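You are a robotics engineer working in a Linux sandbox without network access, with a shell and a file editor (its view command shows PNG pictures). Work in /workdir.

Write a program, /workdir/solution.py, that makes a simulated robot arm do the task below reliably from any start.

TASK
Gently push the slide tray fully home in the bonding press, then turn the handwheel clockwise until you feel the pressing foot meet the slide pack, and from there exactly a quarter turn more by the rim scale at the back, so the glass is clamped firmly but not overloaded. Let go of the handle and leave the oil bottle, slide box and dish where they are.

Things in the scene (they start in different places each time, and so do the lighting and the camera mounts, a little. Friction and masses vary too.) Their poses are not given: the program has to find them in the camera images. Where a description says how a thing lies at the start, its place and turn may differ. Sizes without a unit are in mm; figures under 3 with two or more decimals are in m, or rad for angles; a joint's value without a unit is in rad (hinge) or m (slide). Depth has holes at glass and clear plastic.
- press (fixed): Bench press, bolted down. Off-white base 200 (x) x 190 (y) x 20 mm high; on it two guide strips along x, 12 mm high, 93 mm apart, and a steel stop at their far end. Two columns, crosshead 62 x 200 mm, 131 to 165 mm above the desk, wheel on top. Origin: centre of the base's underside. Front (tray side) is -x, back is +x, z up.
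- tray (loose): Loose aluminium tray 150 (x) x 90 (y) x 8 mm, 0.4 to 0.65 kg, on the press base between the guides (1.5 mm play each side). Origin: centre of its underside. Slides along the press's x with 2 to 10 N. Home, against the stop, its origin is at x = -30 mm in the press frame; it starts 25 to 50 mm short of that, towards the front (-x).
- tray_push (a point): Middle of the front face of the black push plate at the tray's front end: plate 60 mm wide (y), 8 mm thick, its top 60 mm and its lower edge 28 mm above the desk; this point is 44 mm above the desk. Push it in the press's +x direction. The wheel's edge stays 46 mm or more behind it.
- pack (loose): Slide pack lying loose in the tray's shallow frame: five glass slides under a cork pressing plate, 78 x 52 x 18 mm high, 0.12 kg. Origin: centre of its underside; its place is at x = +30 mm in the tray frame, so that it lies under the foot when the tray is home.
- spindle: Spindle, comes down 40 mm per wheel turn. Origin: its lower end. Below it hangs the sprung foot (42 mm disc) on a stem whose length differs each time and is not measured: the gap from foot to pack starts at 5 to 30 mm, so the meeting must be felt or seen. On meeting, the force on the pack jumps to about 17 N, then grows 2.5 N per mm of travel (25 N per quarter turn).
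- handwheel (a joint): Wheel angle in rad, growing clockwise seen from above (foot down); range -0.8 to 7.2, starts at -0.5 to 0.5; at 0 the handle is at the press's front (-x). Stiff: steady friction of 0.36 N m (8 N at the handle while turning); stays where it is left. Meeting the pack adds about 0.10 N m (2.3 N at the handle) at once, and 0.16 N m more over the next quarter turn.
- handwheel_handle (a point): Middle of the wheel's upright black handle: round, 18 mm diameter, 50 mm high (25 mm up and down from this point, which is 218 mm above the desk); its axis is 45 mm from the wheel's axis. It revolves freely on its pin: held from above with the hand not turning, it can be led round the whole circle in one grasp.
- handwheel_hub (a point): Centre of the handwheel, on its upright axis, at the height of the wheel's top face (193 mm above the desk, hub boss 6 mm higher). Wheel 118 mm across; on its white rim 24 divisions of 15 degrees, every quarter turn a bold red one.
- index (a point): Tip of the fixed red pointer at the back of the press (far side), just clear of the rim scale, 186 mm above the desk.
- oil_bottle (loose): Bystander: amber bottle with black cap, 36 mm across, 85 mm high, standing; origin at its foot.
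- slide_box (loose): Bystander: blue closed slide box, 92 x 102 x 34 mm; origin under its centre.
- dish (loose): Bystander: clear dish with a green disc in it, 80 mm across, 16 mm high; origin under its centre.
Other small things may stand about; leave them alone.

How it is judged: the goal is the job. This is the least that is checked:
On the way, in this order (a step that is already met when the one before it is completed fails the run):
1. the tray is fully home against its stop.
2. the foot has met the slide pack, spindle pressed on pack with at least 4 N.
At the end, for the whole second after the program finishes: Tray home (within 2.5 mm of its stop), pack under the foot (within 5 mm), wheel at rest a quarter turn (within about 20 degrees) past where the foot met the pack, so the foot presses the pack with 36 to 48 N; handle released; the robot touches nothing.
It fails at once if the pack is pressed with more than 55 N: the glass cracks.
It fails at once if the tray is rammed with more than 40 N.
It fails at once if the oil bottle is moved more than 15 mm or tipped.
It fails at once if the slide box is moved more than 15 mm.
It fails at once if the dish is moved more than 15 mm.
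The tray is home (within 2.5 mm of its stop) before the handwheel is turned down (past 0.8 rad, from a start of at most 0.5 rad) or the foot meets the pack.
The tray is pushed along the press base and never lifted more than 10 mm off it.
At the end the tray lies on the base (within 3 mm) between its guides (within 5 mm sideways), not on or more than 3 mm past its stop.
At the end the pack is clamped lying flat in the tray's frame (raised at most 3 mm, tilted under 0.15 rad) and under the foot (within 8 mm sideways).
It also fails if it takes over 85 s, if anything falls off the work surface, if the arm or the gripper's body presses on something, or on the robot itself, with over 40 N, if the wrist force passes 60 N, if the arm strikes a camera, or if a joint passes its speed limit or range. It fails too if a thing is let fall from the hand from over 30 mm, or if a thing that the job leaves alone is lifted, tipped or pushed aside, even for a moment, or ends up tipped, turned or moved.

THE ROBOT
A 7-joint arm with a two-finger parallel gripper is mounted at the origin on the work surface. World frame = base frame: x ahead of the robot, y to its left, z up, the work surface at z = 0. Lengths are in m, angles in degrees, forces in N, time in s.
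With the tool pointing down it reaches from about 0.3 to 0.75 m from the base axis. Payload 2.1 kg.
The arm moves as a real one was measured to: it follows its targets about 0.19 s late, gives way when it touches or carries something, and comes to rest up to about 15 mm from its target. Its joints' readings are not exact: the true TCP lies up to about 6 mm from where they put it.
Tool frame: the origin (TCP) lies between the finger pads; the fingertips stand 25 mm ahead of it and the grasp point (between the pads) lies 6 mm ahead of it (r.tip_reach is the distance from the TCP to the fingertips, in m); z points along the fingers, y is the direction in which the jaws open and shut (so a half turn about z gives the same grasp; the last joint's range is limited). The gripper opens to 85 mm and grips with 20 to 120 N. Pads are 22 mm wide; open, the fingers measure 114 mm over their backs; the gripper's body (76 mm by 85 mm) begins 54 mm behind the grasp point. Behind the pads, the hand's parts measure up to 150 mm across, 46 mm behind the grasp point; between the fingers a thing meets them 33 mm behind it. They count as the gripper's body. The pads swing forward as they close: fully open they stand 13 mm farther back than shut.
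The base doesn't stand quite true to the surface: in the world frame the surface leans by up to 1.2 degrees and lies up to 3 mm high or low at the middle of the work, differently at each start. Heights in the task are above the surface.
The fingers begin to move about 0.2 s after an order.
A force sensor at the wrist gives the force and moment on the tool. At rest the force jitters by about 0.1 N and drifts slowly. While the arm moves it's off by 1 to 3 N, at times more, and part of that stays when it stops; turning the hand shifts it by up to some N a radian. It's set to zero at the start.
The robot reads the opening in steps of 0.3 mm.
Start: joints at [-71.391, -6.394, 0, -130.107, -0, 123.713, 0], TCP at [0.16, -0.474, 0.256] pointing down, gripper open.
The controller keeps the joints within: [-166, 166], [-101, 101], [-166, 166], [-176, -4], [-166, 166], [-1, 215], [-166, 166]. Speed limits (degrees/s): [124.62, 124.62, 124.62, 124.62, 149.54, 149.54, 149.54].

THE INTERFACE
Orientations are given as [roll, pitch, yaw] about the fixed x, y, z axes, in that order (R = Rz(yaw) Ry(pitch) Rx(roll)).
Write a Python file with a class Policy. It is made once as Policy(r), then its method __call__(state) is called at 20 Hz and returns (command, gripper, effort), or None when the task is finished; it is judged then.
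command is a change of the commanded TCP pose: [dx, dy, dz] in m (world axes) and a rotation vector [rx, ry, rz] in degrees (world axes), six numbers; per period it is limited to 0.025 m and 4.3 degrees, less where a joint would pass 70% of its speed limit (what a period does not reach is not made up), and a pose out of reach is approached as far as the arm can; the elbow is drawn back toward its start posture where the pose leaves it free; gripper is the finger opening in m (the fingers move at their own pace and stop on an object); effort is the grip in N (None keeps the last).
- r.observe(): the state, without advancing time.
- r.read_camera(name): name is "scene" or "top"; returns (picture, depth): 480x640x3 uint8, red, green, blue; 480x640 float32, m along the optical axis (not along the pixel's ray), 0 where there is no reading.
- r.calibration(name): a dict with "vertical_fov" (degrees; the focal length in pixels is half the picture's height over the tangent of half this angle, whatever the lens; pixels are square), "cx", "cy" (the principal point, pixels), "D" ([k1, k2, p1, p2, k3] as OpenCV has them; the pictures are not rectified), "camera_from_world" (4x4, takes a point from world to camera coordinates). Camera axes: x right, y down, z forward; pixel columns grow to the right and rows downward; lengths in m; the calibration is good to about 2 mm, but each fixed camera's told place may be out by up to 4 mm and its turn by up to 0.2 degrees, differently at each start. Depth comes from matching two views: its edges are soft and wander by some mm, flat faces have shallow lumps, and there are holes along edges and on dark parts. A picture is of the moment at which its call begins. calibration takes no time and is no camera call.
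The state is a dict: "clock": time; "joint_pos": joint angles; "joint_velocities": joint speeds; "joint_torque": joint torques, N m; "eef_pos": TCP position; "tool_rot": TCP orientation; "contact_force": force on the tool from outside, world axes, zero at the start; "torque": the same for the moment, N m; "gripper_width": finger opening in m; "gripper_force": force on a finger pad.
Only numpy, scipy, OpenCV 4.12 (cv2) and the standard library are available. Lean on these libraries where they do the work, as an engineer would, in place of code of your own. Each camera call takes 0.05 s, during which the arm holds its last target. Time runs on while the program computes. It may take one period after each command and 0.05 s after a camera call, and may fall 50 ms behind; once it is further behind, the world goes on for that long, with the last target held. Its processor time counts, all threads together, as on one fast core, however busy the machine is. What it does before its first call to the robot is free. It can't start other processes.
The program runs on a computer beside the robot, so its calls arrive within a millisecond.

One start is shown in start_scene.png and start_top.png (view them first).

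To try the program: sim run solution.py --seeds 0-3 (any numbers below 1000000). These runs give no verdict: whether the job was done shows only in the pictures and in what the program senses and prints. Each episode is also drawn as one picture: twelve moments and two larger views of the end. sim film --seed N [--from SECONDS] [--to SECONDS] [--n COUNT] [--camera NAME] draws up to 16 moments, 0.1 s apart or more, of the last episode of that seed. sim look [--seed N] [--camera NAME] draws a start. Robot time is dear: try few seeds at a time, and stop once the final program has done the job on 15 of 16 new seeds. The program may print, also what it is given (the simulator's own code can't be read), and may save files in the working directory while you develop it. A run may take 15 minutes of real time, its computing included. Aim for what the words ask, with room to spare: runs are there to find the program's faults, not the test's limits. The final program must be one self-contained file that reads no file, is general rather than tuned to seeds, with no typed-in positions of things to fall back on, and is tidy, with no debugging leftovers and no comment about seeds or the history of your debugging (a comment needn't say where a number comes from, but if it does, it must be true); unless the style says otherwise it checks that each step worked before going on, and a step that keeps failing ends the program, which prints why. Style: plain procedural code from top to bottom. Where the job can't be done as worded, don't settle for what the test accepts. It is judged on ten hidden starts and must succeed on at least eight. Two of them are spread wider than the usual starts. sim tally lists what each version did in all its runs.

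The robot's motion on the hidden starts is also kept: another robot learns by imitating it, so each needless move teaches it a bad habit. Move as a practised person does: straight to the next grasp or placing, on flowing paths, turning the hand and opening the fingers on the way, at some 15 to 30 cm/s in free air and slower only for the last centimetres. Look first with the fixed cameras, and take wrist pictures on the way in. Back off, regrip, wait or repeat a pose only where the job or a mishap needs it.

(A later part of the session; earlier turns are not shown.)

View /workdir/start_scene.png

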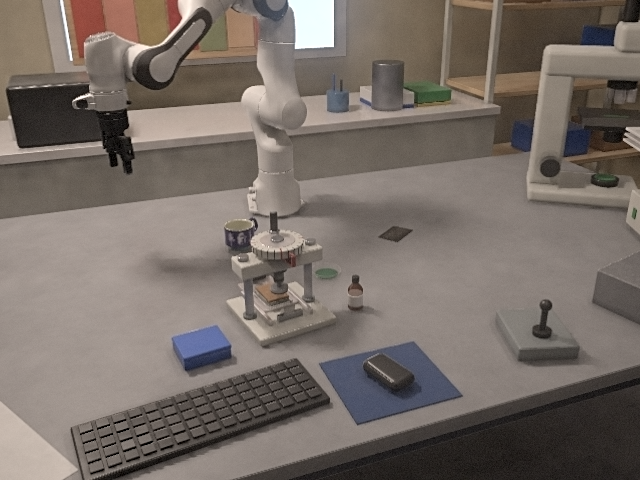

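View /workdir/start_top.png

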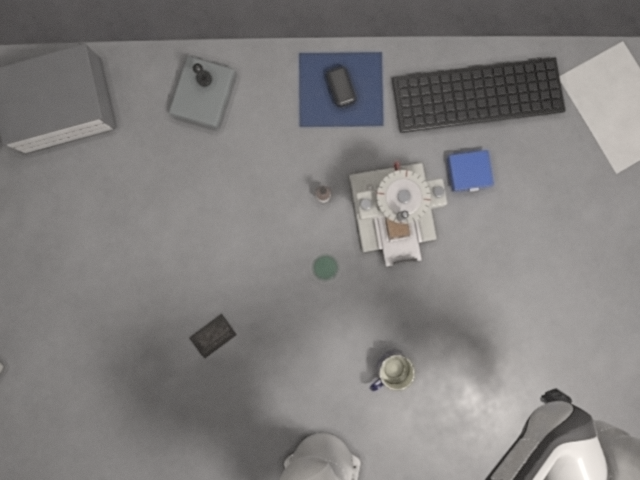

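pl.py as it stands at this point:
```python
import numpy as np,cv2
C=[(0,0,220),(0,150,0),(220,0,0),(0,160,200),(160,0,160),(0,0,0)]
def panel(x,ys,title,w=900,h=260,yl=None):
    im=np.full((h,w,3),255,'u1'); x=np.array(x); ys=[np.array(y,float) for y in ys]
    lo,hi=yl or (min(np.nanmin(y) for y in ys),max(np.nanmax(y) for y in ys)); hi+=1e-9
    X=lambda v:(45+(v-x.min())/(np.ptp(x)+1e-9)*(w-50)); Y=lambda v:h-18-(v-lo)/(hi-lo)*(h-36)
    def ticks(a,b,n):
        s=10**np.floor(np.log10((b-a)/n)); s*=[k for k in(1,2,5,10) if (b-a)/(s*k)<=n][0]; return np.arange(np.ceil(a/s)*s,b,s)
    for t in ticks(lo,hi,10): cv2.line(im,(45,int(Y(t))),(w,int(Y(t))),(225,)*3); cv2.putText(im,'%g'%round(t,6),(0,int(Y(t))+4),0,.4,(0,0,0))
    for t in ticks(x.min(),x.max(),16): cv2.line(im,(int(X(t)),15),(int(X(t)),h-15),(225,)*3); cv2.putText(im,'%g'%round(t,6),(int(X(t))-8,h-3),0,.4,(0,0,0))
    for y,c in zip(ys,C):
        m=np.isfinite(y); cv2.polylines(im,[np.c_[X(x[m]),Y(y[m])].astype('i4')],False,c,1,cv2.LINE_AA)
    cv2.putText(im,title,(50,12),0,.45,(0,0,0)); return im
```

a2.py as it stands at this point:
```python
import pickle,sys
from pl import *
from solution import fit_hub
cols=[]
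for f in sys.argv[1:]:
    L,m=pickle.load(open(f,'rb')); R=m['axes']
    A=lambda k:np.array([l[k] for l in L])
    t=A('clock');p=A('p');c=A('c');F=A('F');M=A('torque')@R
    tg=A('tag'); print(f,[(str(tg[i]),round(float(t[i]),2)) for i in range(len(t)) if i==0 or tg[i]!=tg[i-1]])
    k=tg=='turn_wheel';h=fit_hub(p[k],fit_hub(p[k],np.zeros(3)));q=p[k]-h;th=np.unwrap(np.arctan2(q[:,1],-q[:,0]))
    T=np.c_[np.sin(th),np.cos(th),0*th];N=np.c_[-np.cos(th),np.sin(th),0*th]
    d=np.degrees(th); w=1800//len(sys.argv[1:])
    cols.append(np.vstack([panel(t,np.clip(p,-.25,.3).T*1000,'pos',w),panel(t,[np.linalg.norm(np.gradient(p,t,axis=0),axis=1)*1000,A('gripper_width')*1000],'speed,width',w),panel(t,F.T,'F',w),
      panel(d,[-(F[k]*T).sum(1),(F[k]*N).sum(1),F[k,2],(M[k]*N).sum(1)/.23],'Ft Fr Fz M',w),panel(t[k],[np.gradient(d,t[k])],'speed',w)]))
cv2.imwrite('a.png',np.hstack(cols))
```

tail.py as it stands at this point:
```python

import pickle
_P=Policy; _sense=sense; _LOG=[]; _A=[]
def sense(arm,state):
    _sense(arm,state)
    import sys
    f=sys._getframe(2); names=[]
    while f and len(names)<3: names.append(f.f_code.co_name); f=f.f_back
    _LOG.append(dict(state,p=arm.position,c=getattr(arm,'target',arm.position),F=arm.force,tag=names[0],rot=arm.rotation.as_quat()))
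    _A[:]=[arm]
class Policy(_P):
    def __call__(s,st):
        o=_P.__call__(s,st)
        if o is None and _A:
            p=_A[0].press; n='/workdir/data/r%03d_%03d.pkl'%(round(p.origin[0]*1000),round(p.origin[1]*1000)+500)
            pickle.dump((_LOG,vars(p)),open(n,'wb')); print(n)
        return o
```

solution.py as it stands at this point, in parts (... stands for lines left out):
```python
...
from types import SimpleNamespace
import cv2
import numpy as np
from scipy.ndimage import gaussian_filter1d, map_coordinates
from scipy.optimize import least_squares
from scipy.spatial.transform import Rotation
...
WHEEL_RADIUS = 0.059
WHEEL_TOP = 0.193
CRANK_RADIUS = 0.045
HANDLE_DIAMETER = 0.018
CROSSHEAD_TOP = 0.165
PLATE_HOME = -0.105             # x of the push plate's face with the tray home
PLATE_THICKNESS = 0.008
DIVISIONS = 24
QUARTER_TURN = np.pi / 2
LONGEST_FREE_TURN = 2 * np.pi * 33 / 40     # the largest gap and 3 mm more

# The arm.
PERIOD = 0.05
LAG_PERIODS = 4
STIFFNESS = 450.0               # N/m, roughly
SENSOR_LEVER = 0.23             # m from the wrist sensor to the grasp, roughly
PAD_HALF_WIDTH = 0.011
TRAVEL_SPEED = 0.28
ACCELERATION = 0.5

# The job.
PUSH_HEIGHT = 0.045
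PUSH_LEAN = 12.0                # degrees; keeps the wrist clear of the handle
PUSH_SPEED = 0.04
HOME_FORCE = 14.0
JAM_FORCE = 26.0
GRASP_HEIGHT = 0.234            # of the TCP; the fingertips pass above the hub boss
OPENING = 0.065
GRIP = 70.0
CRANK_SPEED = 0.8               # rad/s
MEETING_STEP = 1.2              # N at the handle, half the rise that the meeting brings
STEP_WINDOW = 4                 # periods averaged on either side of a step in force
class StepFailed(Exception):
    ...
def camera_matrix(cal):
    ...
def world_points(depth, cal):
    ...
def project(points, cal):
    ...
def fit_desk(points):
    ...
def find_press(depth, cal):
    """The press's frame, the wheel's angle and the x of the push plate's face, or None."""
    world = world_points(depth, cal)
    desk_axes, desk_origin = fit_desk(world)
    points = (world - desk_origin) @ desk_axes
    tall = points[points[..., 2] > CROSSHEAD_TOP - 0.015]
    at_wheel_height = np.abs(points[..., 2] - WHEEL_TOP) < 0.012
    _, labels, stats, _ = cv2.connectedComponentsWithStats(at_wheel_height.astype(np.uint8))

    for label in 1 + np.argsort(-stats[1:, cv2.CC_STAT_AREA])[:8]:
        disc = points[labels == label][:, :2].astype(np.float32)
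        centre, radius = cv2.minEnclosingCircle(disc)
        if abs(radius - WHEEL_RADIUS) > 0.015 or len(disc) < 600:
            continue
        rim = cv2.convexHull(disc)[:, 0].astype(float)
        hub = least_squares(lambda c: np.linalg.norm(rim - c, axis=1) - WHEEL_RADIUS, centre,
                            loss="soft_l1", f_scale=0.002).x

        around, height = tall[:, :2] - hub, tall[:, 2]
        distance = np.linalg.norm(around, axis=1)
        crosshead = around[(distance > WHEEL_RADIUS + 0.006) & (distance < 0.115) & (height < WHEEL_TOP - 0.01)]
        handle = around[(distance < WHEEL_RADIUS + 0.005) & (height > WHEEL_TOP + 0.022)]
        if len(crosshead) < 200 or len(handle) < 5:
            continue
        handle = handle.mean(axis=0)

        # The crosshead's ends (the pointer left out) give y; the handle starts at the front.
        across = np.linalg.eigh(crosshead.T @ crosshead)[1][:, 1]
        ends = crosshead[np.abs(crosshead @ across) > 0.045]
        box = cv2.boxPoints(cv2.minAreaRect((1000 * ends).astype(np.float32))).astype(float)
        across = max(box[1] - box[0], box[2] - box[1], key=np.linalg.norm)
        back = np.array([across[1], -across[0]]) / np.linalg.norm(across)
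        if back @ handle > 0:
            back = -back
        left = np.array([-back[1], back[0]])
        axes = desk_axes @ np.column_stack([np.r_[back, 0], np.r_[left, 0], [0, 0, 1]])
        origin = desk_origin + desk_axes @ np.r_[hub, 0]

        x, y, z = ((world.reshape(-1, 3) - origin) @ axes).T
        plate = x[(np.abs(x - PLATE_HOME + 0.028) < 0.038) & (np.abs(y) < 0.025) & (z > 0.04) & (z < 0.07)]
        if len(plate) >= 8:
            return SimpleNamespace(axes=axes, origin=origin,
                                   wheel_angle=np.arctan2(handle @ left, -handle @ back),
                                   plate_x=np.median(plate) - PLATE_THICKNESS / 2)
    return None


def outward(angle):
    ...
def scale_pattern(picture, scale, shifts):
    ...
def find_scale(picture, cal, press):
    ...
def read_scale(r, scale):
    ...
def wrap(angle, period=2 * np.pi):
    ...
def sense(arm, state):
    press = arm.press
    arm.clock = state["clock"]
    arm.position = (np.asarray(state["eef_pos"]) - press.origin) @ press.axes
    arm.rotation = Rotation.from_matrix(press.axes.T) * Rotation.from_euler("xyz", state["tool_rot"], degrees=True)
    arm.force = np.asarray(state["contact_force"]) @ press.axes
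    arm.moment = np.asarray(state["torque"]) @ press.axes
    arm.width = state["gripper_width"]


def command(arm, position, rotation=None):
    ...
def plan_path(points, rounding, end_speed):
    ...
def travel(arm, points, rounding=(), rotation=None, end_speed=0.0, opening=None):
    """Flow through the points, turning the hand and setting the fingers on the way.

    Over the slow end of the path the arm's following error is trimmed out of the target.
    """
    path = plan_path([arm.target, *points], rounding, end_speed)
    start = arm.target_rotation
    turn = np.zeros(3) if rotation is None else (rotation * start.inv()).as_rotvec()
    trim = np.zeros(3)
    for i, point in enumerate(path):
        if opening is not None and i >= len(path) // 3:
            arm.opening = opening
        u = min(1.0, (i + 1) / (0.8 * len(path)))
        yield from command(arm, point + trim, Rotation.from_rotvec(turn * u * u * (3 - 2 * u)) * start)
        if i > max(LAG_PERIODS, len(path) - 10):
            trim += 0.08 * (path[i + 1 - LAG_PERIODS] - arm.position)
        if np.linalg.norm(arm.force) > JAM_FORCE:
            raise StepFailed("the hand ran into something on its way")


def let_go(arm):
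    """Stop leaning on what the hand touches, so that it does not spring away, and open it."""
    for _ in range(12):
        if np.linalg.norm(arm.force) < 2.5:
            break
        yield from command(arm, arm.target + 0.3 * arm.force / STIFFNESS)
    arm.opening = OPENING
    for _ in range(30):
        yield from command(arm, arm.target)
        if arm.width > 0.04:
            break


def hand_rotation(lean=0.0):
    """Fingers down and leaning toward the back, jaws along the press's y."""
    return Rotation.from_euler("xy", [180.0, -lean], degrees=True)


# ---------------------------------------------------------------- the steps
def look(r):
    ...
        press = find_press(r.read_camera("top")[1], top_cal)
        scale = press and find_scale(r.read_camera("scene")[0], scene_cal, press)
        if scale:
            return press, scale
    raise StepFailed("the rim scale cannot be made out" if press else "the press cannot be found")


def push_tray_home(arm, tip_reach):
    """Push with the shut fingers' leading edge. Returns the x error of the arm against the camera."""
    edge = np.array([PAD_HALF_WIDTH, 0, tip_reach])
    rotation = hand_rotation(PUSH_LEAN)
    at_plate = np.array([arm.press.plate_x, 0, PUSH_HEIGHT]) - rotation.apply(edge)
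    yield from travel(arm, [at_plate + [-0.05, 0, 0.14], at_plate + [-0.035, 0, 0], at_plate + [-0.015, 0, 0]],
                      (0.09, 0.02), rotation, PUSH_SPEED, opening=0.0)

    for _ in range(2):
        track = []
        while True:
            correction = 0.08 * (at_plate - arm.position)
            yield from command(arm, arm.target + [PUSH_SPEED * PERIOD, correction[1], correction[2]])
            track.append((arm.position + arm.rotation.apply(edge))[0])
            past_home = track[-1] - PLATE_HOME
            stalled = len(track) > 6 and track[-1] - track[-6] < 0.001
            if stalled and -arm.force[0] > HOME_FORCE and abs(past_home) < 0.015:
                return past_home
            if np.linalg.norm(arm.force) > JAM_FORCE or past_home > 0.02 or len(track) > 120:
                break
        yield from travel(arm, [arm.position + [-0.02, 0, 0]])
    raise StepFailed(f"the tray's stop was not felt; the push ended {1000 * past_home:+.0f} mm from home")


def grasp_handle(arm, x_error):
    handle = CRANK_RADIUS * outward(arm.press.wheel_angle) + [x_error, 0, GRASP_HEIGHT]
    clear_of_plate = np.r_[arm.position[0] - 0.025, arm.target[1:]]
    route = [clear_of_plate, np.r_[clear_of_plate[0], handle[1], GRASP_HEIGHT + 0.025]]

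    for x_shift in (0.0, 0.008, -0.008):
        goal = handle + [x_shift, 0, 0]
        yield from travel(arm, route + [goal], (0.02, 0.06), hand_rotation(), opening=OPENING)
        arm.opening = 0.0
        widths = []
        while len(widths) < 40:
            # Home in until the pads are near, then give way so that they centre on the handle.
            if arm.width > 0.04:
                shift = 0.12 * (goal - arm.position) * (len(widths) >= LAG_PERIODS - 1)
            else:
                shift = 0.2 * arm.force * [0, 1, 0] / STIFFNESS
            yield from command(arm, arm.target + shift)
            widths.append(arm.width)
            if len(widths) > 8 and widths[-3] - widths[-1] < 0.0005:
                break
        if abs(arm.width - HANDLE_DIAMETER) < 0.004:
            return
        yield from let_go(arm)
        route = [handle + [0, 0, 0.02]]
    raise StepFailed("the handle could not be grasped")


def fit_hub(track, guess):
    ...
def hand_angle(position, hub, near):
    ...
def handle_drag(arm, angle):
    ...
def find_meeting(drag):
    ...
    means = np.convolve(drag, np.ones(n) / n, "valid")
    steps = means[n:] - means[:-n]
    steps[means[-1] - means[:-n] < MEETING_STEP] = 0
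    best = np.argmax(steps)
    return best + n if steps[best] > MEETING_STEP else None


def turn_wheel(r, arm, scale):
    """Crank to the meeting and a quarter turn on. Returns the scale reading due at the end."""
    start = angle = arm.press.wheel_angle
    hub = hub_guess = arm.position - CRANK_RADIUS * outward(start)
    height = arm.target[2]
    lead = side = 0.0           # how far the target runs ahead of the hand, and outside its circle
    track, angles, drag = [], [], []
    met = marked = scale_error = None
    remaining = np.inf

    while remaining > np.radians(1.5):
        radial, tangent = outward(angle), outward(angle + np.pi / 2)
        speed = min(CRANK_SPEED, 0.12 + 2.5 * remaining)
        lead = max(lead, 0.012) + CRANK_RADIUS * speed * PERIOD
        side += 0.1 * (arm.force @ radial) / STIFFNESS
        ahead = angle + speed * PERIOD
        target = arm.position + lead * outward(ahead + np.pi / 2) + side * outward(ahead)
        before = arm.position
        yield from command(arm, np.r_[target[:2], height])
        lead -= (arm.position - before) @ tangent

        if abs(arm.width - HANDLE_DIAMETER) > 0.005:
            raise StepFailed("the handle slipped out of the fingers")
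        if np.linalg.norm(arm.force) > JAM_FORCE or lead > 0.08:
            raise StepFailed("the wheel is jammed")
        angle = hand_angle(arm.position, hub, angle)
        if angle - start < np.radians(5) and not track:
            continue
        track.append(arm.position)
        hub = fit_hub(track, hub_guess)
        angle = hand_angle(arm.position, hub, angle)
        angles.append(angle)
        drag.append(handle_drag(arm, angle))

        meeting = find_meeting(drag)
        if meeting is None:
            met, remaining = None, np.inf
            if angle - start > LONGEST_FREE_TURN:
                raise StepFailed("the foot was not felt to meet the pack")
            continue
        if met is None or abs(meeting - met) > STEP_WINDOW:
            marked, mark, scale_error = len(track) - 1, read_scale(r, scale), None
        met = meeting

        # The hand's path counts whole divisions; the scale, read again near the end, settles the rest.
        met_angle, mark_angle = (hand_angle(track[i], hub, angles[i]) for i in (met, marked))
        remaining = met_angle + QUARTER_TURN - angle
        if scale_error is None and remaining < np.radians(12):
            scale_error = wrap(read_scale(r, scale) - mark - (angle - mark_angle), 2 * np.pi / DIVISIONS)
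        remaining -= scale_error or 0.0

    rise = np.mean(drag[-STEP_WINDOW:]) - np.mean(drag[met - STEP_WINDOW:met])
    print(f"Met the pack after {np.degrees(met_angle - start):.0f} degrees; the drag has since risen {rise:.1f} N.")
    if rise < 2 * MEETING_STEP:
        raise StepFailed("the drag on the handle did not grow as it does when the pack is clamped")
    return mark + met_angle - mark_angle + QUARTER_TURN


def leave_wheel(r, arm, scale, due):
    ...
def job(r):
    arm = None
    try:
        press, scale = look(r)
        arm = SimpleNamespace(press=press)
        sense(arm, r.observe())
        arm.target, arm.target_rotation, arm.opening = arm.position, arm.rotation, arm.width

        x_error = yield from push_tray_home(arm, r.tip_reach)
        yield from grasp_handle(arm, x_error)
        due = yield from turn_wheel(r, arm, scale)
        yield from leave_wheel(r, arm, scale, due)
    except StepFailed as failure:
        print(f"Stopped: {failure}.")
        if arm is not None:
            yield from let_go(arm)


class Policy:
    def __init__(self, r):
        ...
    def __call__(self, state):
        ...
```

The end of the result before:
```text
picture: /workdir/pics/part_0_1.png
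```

```bash
cd /workdir; python3 - <<'E'
import pickle,glob,numpy as np
np.set_printoptions(suppress=True,linewidth=200)
L,m=pickle.load(open('data/r566_720.pkl','rb'))
for l in L[40:160:4]: print(round(l['clock'],2),l['joint_pos'].round(),(l['p']*1000).round(),((l['c']-l['p'])*1000).round(),l['tool_rot'].round())
E
```

View /workdir/pics/part_0_1.png

```text
2.1 [ -27.  -50.   16. -170.   18.  126.  -16.] [-341. -194.  223.] [27. 45. -4.] [-178.   -6.  -10.]
2.3 [ -19.  -50.   20. -170.   21.  128.  -16.] [-313. -148.  221.] [30. 45. -6.] [-179.   -8.   -2.]
2.5 [ -13.  -48.   24. -170.   24.  132.  -16.] [-288. -104.  217.] [36. 47. -6.] [-180.  -10.    5.]
2.7 [  -9.  -43.   29. -167.   26.  136.  -15.] [-261.  -63.  212.] [ 38.  47. -24.] [179. -11.  12.]
2.9 [  -8.  -35.   35. -165.   27.  144.  -12.] [-232.  -27.  194.] [ 25.  27. -50.] [178. -12.  15.]
3.1 [  -9.  -24.   39. -164.   26.  155.  -10.] [-217.   -7.  153.] [ 14.   7. -49.] [178. -12.  17.]
3.3 [ -13.  -14.   42. -164.   18.  164.   -5.] [-211.   -9.  111.] [ 14.  10. -39.] [178. -11.  17.]
3.5 [ -21.   -5.   46. -164.    1.  170.    8.] [-208.  -11.   81.] [ 29.  15. -21.] [178. -10.  17.]
3.7 [ -23.    0.   44. -161.  -16.  171.   20.] [-193.   -5.   72.] [ 25.  12. -15.] [178. -11.  17.]
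3.9 [ -20.    4.   40. -158.  -22.  171.   25.] [-178.   -2.   70.] [ 18.  10. -14.] [179. -11.  16.]
4.1 [ -16.    5.   36. -156.  -24.  171.   26.] [-170.    2.   68.] [ 18.   6. -12.] [-180.  -11.   16.]
4.3 [ -13.    6.   32. -155.  -24.  171.   26.] [-162.    4.   68.] [ 18.   4. -12.] [-180.  -11.   16.]
4.5 [ -10.    7.   29. -154.  -24.  171.   26.] [-155.    4.   67.] [ 19.   3. -12.] [-180.  -11.   16.]
4.7 [  -8.    8.   27. -153.  -24.  170.   26.] [-148.    3.   67.] [ 20.   3. -12.] [-180.  -11.   16.]
4.9 [  -6.    9.   25. -151.  -24.  170.   26.] [-140.    2.   67.] [ 20.   2. -12.] [-180.  -11.   15.]
5.1 [  -3.   10.   23. -150.  -24.  169.   26.] [-132.    2.   67.] [ 20.   2. -12.] [-180.  -12.   16.]
5.3 [  -2.   10.   21. -149.  -23.  169.   25.] [-124.    2.   67.] [ 20.   1. -12.] [-180.  -12.   16.]
5.5 [   0.   11.   19. -147.  -22.  169.   24.] [-117.    2.   67.] [ 21.   1. -12.] [-180.  -11.   16.]
5.7 [   2.   11.   18. -147.  -21.  167.   24.] [-116.    2.   67.] [ 28.   0. -11.] [180. -11.  16.]
5.9 [   3.   11.   17. -146.  -19.  166.   22.] [-116.    2.   67.] [ 1.  5. 15.] [179. -10.  16.]
6.1 [   3.   10.   18. -147.  -14.  166.   18.] [-117.    3.   75.] [-6.  4.  4.] [-180.  -10.   15.]
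6.3 [   4.    8.   18. -148.  -13.  166.   18.] [-122.    5.   82.] [-16.  -2.  -9.] [-180.  -11.   15.]
6.5 [   4.    7.   17. -150.  -10.  165.   15.] [-136.    3.   79.] [-6.  3. 30.] [-179.   -9.   15.]
6.7 [   5.    2.   17. -149.   -3.  158.   10.] [-142.    0.  104.] [ 0. 10. 58.] [-180.   -7.   15.]
6.9 [   7.   -5.   16. -146.    0.  145.    8.] [-140.    4.  162.] [ 1. 11. 56.] [179.  -5.  15.]
7.1 [   9.  -11.   15. -140.    1.  133.    8.] [-139.    9.  223.] [28. 10. 26.] [179.  -3.  15.]
7.3 [  10.  -10.   14. -133.    1.  126.    8.] [-122.   14.  262.] [ 45.   6. -18.] [179.  -3.  15.]
7.5 [  10.   -4.   13. -127.    1.  124.    8.] [-93.  16. 262.] [ 44.   3. -28.] [-180.   -1.   15.]
7.7 [  11.    2.   12. -121.    1.  124.    8.] [-64.  17. 246.] [ 35.   4. -20.] [-179.   -0.   15.]
7.9 [  12.    7.   11. -117.   -0.  124.    8.] [-42.  18. 233.] [18.  3. -9.] [-179.    0.   15.]
```

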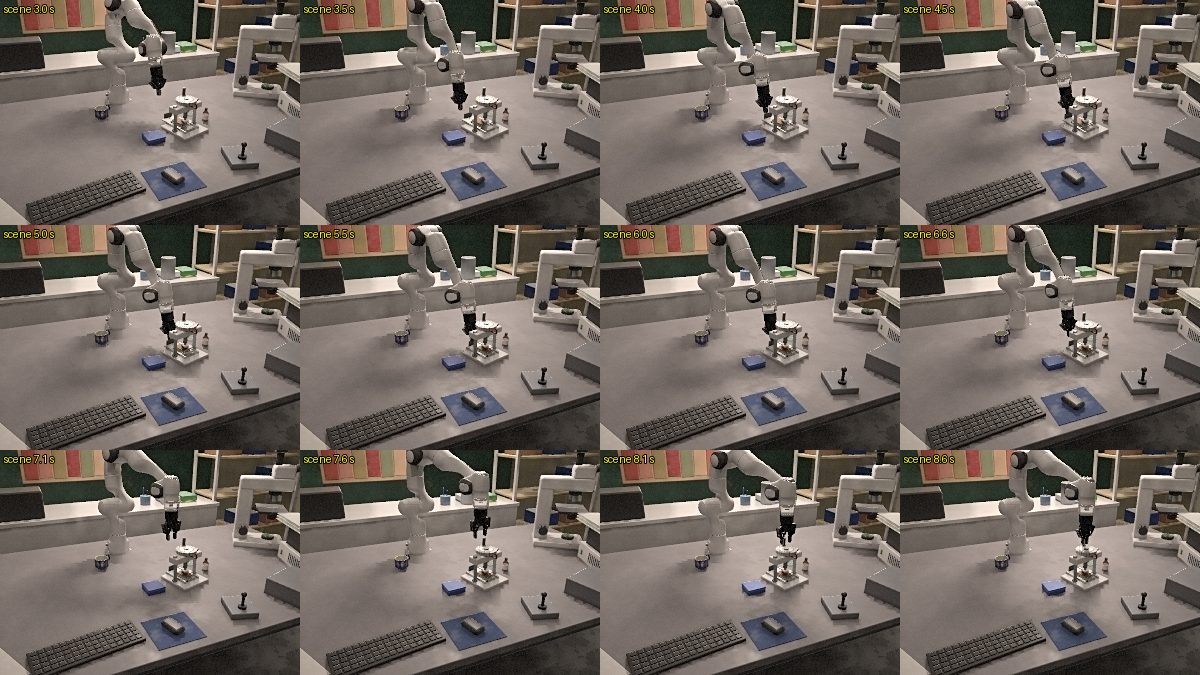

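```bash
cd /workdir; python3 - <<'E'
s=open('solution.py').read()
def R(a,b):
    global s
    assert s.count(a)==1,a
    s=s.replace(a,b)
R("PUSH_LEAN = 12.0 ","PUSH_LEAN = 5.0  ")
R("TRAVEL_SPEED = 0.28","TRAVEL_SPEED = 0.26")
R("""    yield from travel(arm, [at_plate + [-0.05, 0, 0.14], at_plate + [-0.035, 0, 0], at_plate + [-0.015, 0, 0]],
                      (0.09, 0.02), rotation, PUSH_SPEED, opening=0.0)
""","""    above = at_plate + [-0.04, 0, 0.14]
    route = [around_base(arm, above), above, at_plate + [-0.035, 0, 0], at_plate + [-0.015, 0, 0]]
    yield from travel(arm, route, (0.2, 0.09, 0.02), rotation, PUSH_SPEED, opening=0.0)
""")
R('''def hand_rotation''','''def around_base(arm, goal):
    """The point halfway to the goal, moved out from the robot's base so that the arm need not fold up."""
    base = (-arm.press.origin @ arm.press.axes)[:2]
    halfway = (arm.position + goal) / 2
    reach = (np.linalg.norm(arm.position[:2] - base) + np.linalg.norm(goal[:2] - base)) / 2
    direction = (halfway[:2] - base) / np.linalg.norm(halfway[:2] - base)
    return np.r_[base + reach * direction, halfway[2]]


def hand_rotation''')
open('solution.py','w').write(s)
s=open('tail.py').read()
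s=s.replace("class Policy(_P):","""_push=push_tray_home; _IM=[]
def push_tray_home(arm,tr):
    x=yield from _push(arm,tr)
    print('x_error %.1f'%(x*1000),'F',arm.force.round(1)); return x
class Policy(_P):""")
open('tail.py','w').write(s)
E
cat > a3.py <<'E'
import pickle,sys,numpy as np
np.set_printoptions(suppress=True,linewidth=200)
from solution import *
from pl import *
P=[]
for f in sys.argv[1:]:
    L,m=pickle.load(open(f,'rb')); R=m['axes']
    A=lambda k:np.array([l[k] for l in L]); tg=A('tag'); q=A('joint_pos');F=A('F');M=A('torque')@R;p=A('p');t=A('clock')
    k=tg=='turn_wheel'; ph=tg=='push_tray_home'
    off=np.linalg.lstsq(np.c_[F[k,1],F[k,0],np.ones(k.sum())],M[k,2],rcond=None)[0]
    i=np.where(ph)[0]
    print(f[5:],'yaw %.0f'%np.degrees(np.arctan2(R[1,0],R[0,0])),'j4min %.0f j6max %.0f vmax %.0f'%(q[:,3].min(),q[:,5].max(),abs(A('joint_velocities')).max()),'padoff %.1f'%(off[0]*1000),'pushz',(p[i[[0,len(i)//2,-1]],2]*1000).round(),'slideF',F[i[-22:-16]].mean(0).round(1),'graspz %.0f'%(p[k,2].mean()*1000),'T',round(t[-1],1))
    h=fit_hub(p[k],fit_hub(p[k],np.zeros(3)));d=p[k]-h;th=np.unwrap(np.arctan2(d[:,1],-d[:,0]))
    a=-(F[k]*outward(th+np.pi/2)).sum(1);b=(M[k]*outward(th)).sum(1)/.23
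    P.append(np.hstack([panel(np.degrees(th-th[0]),[(a+b)/2,a,b],f,450,200,(3,18)),panel(t[:i[-1]+25],F[:i[-1]+25].T,'F',450,200)]))
if len(P)%2: P.append(P[0]*0)
cv2.imwrite('b.png',np.vstack([np.hstack(P[i:i+2]) for i in range(0,len(P),2)]))
E
rm data/r*; cat solution.py tail.py > dev.py; sim run dev.py --seeds 1-6; python3 a3.py data/r*; python3 a2.py $(ls data/r*|head -2)
```

View /workdir/b.png

View /workdir/a.png

```text
seed 1: ran (17.0 s)
  peaks (forces smoothed over 0.04 s; joint_speed as a share of its limit): {'wrist_N': 17.78, 'joint_speed': 0.33}
  printed:
    x_error 4.5 F [-14.5   2.    6.8]
    Met the pack after 94 degrees; the drag has since risen 7.6 N.
    Done: 91.4 degrees past the meeting by the rim scale.
    /workdir/data/r566_720.pkl
seed 2: ran (16.1 s, 0.05 s of it while the program computed)
  peaks (forces smoothed over 0.04 s; joint_speed as a share of its limit): {'wrist_N': 16.79, 'joint_speed': 0.31}
  printed:
    x_error -2.2 F [-14.3   0.1   5.2]
    Met the pack after 96 degrees; the drag has since risen 6.0 N.
    Done: 89.6 degrees past the meeting by the rim scale.
    /workdir/data/r647_501.pkl
seed 3: ran (16.45 s, 0.05 s of it while the program computed)
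  peaks (forces smoothed over 0.04 s; joint_speed as a share of its limit): {'wrist_N': 16.13, 'joint_speed': 0.34}
  printed:
    x_error 1.9 F [-14.    0.5   5.4]
    Met the pack after 120 degrees; the drag has since risen 7.0 N.
    Done: 91.1 degrees past the meeting by the rim scale.
    /workdir/data/r609_434.pkl
seed 4: ran (17.3 s)
  peaks (forces smoothed over 0.04 s; joint_speed as a share of its limit): {'wrist_N': 17.1, 'joint_speed': 0.32}
  printed:
    x_error 3.6 F [-14.2   1.2   4.9]
    Met the pack after 156 degrees; the drag has since risen 6.6 N.
    Done: 87.7 degrees past the meeting by the rim scale.
    /workdir/data/r631_433.pkl
seed 5: ran (16.05 s)
  peaks (forces smoothed over 0.04 s; joint_speed as a share of its limit): {'wrist_N': 17.08, 'joint_speed': 0.35}
  printed:
    x_error 6.8 F [-14.7  -0.3   6.7]
    Met the pack after 86 degrees; the drag has since risen 6.1 N.
    Done: 90.1 degrees past the meeting by the rim scale.
    /workdir/data/r588_527.pkl
seed 6: ran (16.5 s)
  peaks (forces smoothed over 0.04 s; joint_speed as a share of its limit): {'wrist_N': 16.29, 'joint_speed': 0.36}
  printed:
    x_error 2.5 F [-14.7  -0.5   5.9]
    Met the pack after 135 degrees; the drag has since risen 6.0 N.
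    Done: 90.9 degrees past the meeting by the rim scale.
    /workdir/data/r566_448.pkl
seed 1 drawn, picture: /workdir/pics/film_18_1.png
seed 2 drawn, picture: /workdir/pics/film_18_2.png
seed 3 drawn, picture: /workdir/pics/film_18_3.png
seed 4 drawn, picture: /workdir/pics/film_18_4.png
seed 5 drawn, picture: /workdir/pics/film_18_5.png
seed 6 drawn, picture: /workdir/pics/film_18_6.png
6 run
r566_448.pkl yaw -5 j4min -162 j6max 163 vmax 54 padoff -9.4 pushz [67. 66. 68.] slideF [-1.8 -0.1 -1. ] graspz 229 T 15.2
r566_720.pkl yaw 16 j4min -158 j6max 162 vmax 50 padoff -11.4 pushz [67. 67. 69.] slideF [-0.6  0.9 -1. ] graspz 229 T 15.6
r588_527.pkl yaw -8 j4min -162 j6max 165 vmax 52 padoff -10.6 pushz [68. 67. 69.] slideF [-1.6  0.3 -1.4] graspz 229 T 14.7
r609_434.pkl yaw 3 j4min -159 j6max 165 vmax 50 padoff -10.2 pushz [68. 67. 69.] slideF [-1.6  0.3 -1. ] graspz 229 T 15.1
r631_433.pkl yaw -13 j4min -151 j6max 159 vmax 47 padoff -9.0 pushz [66. 67. 68.] slideF [-0.3 -0.1 -1.2] graspz 229 T 16.0
r647_501.pkl yaw -15 j4min -149 j6max 160 vmax 46 padoff -9.7 pushz [66. 66. 68.] slideF [-1.2  1.  -1.1] graspz 229 T 14.8
data/r566_448.pkl [('__call__', 0.1), ('travel', 0.15), ('push_tray_home', 3.2), ('travel', 5.1), ('grasp_handle', 7.0), ('turn_wheel', 7.65), ('let_go', 13.45), ('travel', 14.45)]
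data/r566_720.pkl [('__call__', 0.1), ('travel', 0.15), ('push_tray_home', 4.0), ('travel', 6.45), ('grasp_handle', 8.35), ('turn_wheel', 9.0), ('let_go', 13.95), ('travel', 14.95)]
```

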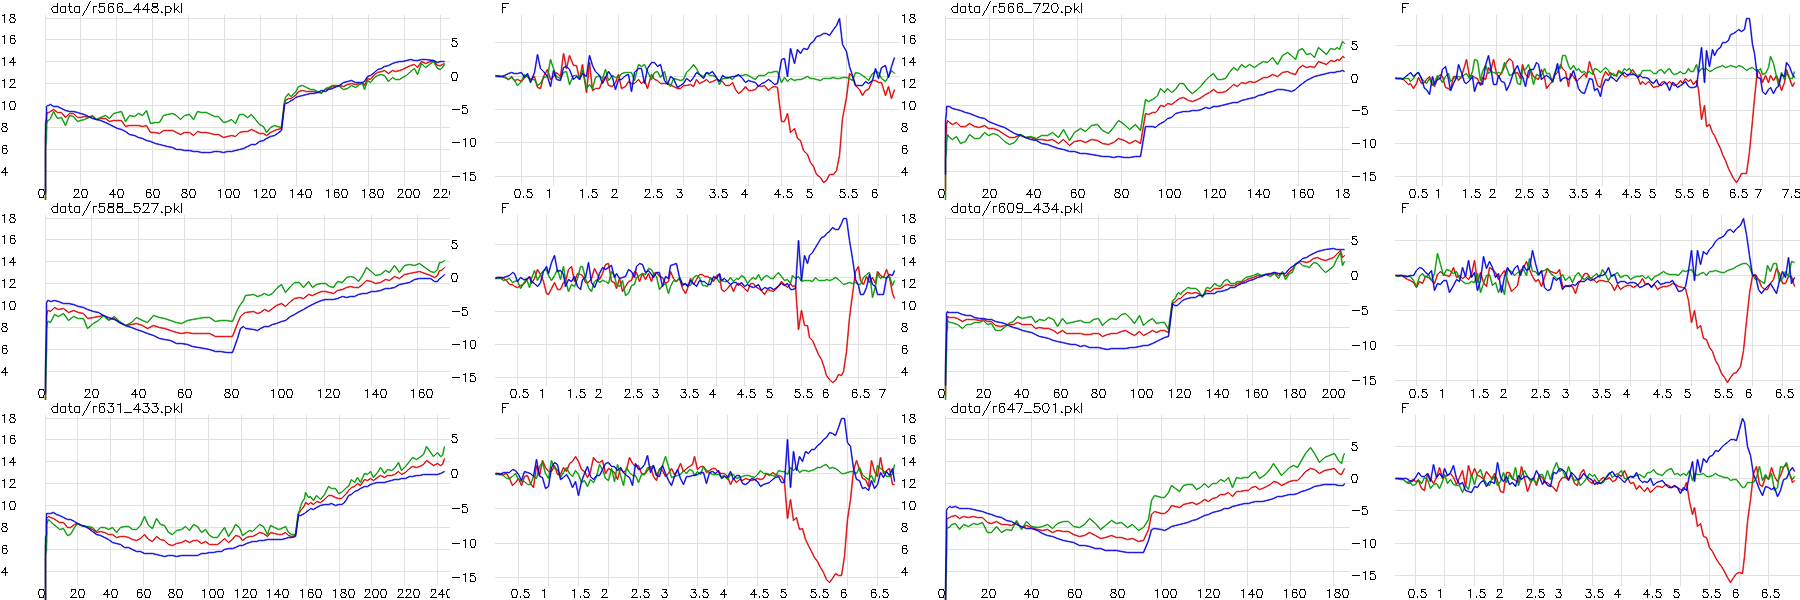

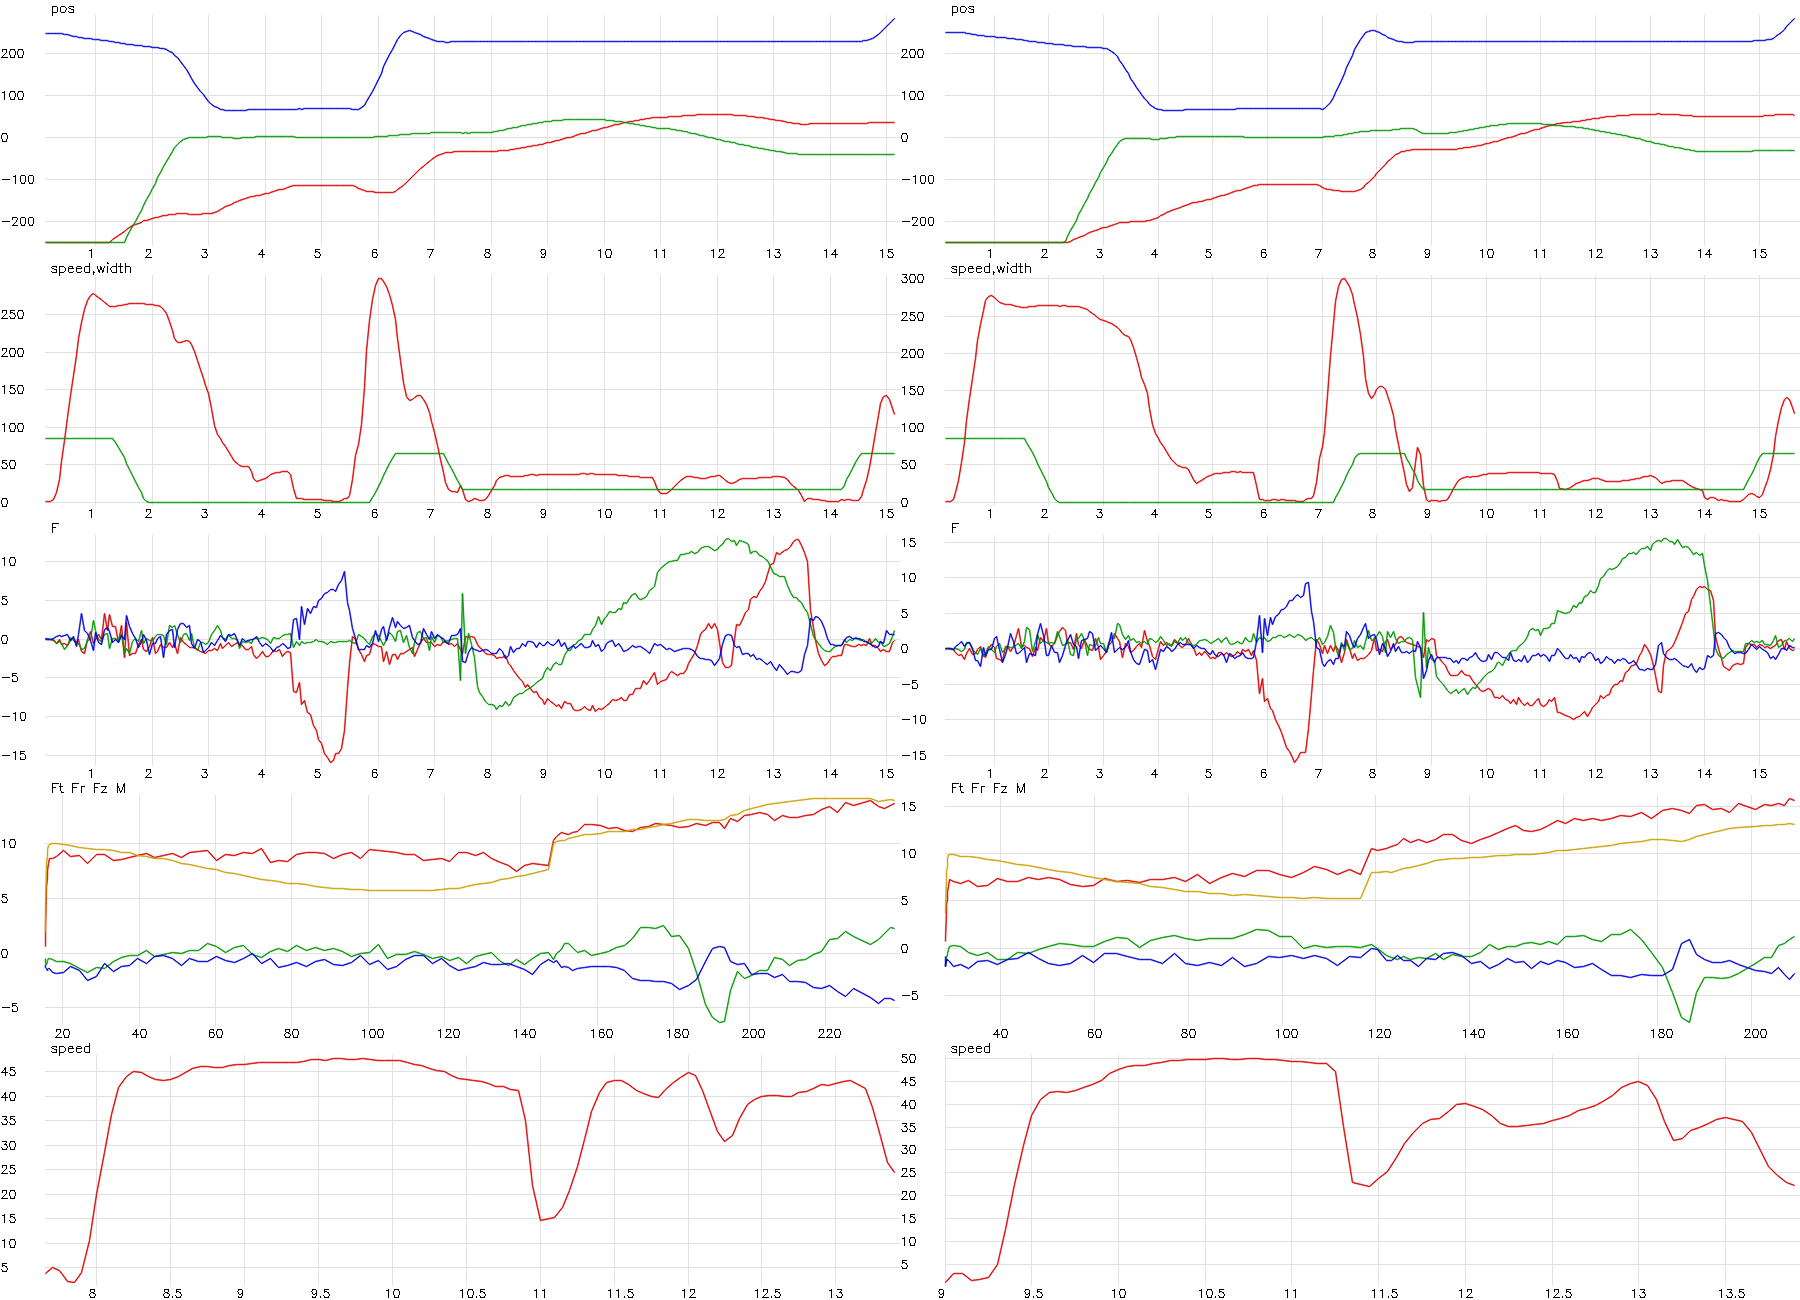

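```bash
cd /workdir; cat > a4.py <<'E'
import pickle,sys,numpy as np
np.set_printoptions(suppress=True,linewidth=200)
from solution import *
for f in sys.argv[1:]:
    L,m=pickle.load(open(f,'rb')); R=m['axes']
    A=lambda k:np.array([l[k] for l in L]); tg=A('tag');F=A('F');M=A('torque')@R;p=A('p');Q=Rotation.from_quat(A('rot'))
    k=tg=='turn_wheel'; Ft=Q.inv().apply(F);Mt=Q.inv().apply(M)
    off=np.linalg.lstsq(np.c_[Ft[k,1],Ft[k,0],np.ones(k.sum())],Mt[k,2],rcond=None)[0]
    i=np.where(tg=='push_tray_home')[0][-1]; xe=(p[i]+Q[i].apply([.011,0,.025]))[0]+.105
    j=np.where(k)[0][0]; g=CRANK_RADIUS*outward(m['wheel_angle'])+[xe,0,GRASP_HEIGHT]
    print(f,'pad offset %.1f'%(off[0]*1000),'grasp err',((p[j]-g)*1000).round(1),'tool z',np.degrees(Q[j].apply([0,0,1])[:2]).round(1), 'n grasp',(tg=='grasp_handle').sum())
E
python3 a4.py data/r*
python3 - <<'E'
s=open('solution.py').read()
def R(a,b):
    global s
    assert s.count(a)==1,a
    s=s.replace(a,b)
R('''on the way.

    Over the slow end of the path the arm's following error is trimmed out of the target.
    """''','''on the way."""''')
R("    trim = np.zeros(3)\n","")
R("point + trim","point")
R("""        if i > max(LAG_PERIODS, len(path) - 10):
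            trim += 0.08 * (path[i + 1 - LAG_PERIODS] - arm.position)
""","")
R("LAG_PERIODS = 4\n","LAG = 0.19\n")
R("    arm.position = (np.asarray","    arm.position = (np.asarray")
R("    arm.clock = state[\"clock\"]\n","")
a=s.index("        arm.opening = 0.0\n        widths"); b=s.index("        if abs(arm.width - HANDLE_DIAMETER) < 0.004")
s=s[:a]+"        yield from close_on(arm, goal)\n"+s[b:]
R("def grasp_handle",'''def close_on(arm, goal):
    """Home in on the goal while the fingers shut, then give way so that they centre on the handle."""
    widths, before = [], None
    while len(widths) < 8 or (widths[-3] - widths[-1] > 0.0005 and len(widths) < 40):
        velocity = 0.0 if before is None else (arm.position - before) / PERIOD
        miss = goal - (arm.position + LAG * velocity)
        if arm.width < 0.03:
            shift = 0.2 * arm.force * [0, 1, 0] / STIFFNESS
        else:
            shift = 0.2 * miss * (before is not None)
        before = arm.position
        arm.opening = 0.0
        yield from command(arm, arm.target + shift)
        widths.append(arm.width)


def grasp_handle''')
R("np.linalg.norm(arm.force) < 2.5","np.linalg.norm(arm.force[:2]) < 5.0")
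open('solution.py','w').write(s)
E
mkdir -p old; mv data/r* old; cat solution.py tail.py > dev.py; sim run dev.py --seeds 7-10; python3 a4.py data/r*; python3 a3.py data/r*; python3 a2.py $(ls data/r*|head -2)
```

View /workdir/b.png

View /workdir/a.png

```text
data/r566_448.pkl pad offset -8.9 grasp err [ 6.7 -0.5 -5.2] tool z [0.4 0.2] n grasp 13
data/r566_720.pkl pad offset -8.7 grasp err [ 6.3 -9.8 -5.4] tool z [ 0.2 -0.2] n grasp 13
data/r588_527.pkl pad offset -8.5 grasp err [ 5.9 -2.1 -5.4] tool z [ 0.3 -0.2] n grasp 13
data/r609_434.pkl pad offset -8.5 grasp err [ 6.3 -1.2 -5.3] tool z [0.7 0.7] n grasp 13
data/r631_433.pkl pad offset -8.9 grasp err [ 6.  -0.5 -4.9] tool z [ 0.5 -0.6] n grasp 13
data/r647_501.pkl pad offset -8.2 grasp err [ 5.7 -4.7 -5. ] tool z [ 0.3 -0.7] n grasp 13
seed 7: ran (17.8 s)
  peaks (forces smoothed over 0.04 s; joint_speed as a share of its limit): {'wrist_N': 18.41, 'joint_speed': 0.35}
  printed:
    x_error 2.4 F [-14.4   0.6   8.9]
    Met the pack after 175 degrees; the drag has since risen 5.7 N.
    Done: 91.7 degrees past the meeting by the rim scale.
    /workdir/data/r596_469.pkl
seed 8: ran (18.7 s, 0.05 s of it while the program computed)
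  peaks (forces smoothed over 0.04 s; joint_speed as a share of its limit): {'wrist_N': 20.16, 'joint_speed': 0.36}
  printed:
    x_error 2.8 F [-14.8  -0.3   9.9]
    Met the pack after 230 degrees; the drag has since risen 7.0 N.
    Done: 90.3 degrees past the meeting by the rim scale.
    /workdir/data/r578_517.pkl
seed 9: ran (14.45 s)
  peaks (forces smoothed over 0.04 s; joint_speed as a share of its limit): {'wrist_N': 18.26, 'joint_speed': 0.32}
  printed:
    x_error -3.8 F [-14.7   1.8   8.7]
    Met the pack after 70 degrees; the drag has since risen 6.3 N.
    Done: 90.3 degrees past the meeting by the rim scale.
    /workdir/data/r597_349.pkl
seed 10: ran (17.95 s)
  peaks (forces smoothed over 0.04 s; joint_speed as a share of its limit): {'wrist_N': 18.46, 'joint_speed': 0.32}
  printed:
    x_error 1.0 F [-14.6   0.7   8.3]
    Met the pack after 183 degrees; the drag has since risen 6.8 N.
    Done: 89.9 degrees past the meeting by the rim scale.
    /workdir/data/r631_474.pkl
seed 7 drawn, picture: /workdir/pics/film_22_7.png
seed 8 drawn, picture: /workdir/pics/film_22_8.png
seed 9 drawn, picture: /workdir/pics/film_22_9.png
seed 10 drawn, picture: /workdir/pics/film_22_10.png
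4 run
data/r578_517.pkl pad offset 0.1 grasp err [-2.2 -3.6  0.1] tool z [ 0.6 -0.1] n grasp 0
data/r596_469.pkl pad offset 0.9 grasp err [-2.3 -4.6  0.5] tool z [ 0.4 -0.4] n grasp 0
data/r597_349.pkl pad offset 2.2 grasp err [-3.1 -3.2  1. ] tool z [0.9 0.4] n grasp 0
data/r631_474.pkl pad offset -1.3 grasp err [-2.  -0.   1.1] tool z [ 0.7 -0.7] n grasp 0
r578_517.pkl yaw 9 j4min -161 j6max 163 vmax 53 padoff 0.9 pushz [72. 69. 70.] slideF [-0.4  0.1  1.6] graspz 234 T 17.4
r596_469.pkl yaw -9 j4min -162 j6max 165 vmax 52 padoff 1.2 pushz [72. 69. 70.] slideF [-2.5  0.1  1.5] graspz 234 T 16.4
r597_349.pkl yaw 10 j4min -150 j6max 158 vmax 48 padoff 0.6 pushz [70. 70. 70.] slideF [-2.3  0.5  1.6] graspz 235 T 13.1
r631_474.pkl yaw -14 j4min -152 j6max 160 vmax 48 padoff -0.4 pushz [71. 69. 70.] slideF [-1.4 -0.1  1.1] graspz 235 T 16.6
data/r578_517.pkl [('__call__', 0.15), ('travel', 0.2), ('push_tray_home', 3.35), ('travel', 5.45), ('close_on', 7.4), ('turn_wheel', 8.05), ('let_go', 15.95), ('travel', 16.6)]
data/r596_469.pkl [('__call__', 0.1), ('travel', 0.15), ('push_tray_home', 3.35), ('travel', 5.75), ('close_on', 7.65), ('turn_wheel', 8.3), ('let_go', 15.05), ('travel', 15.7)]
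```

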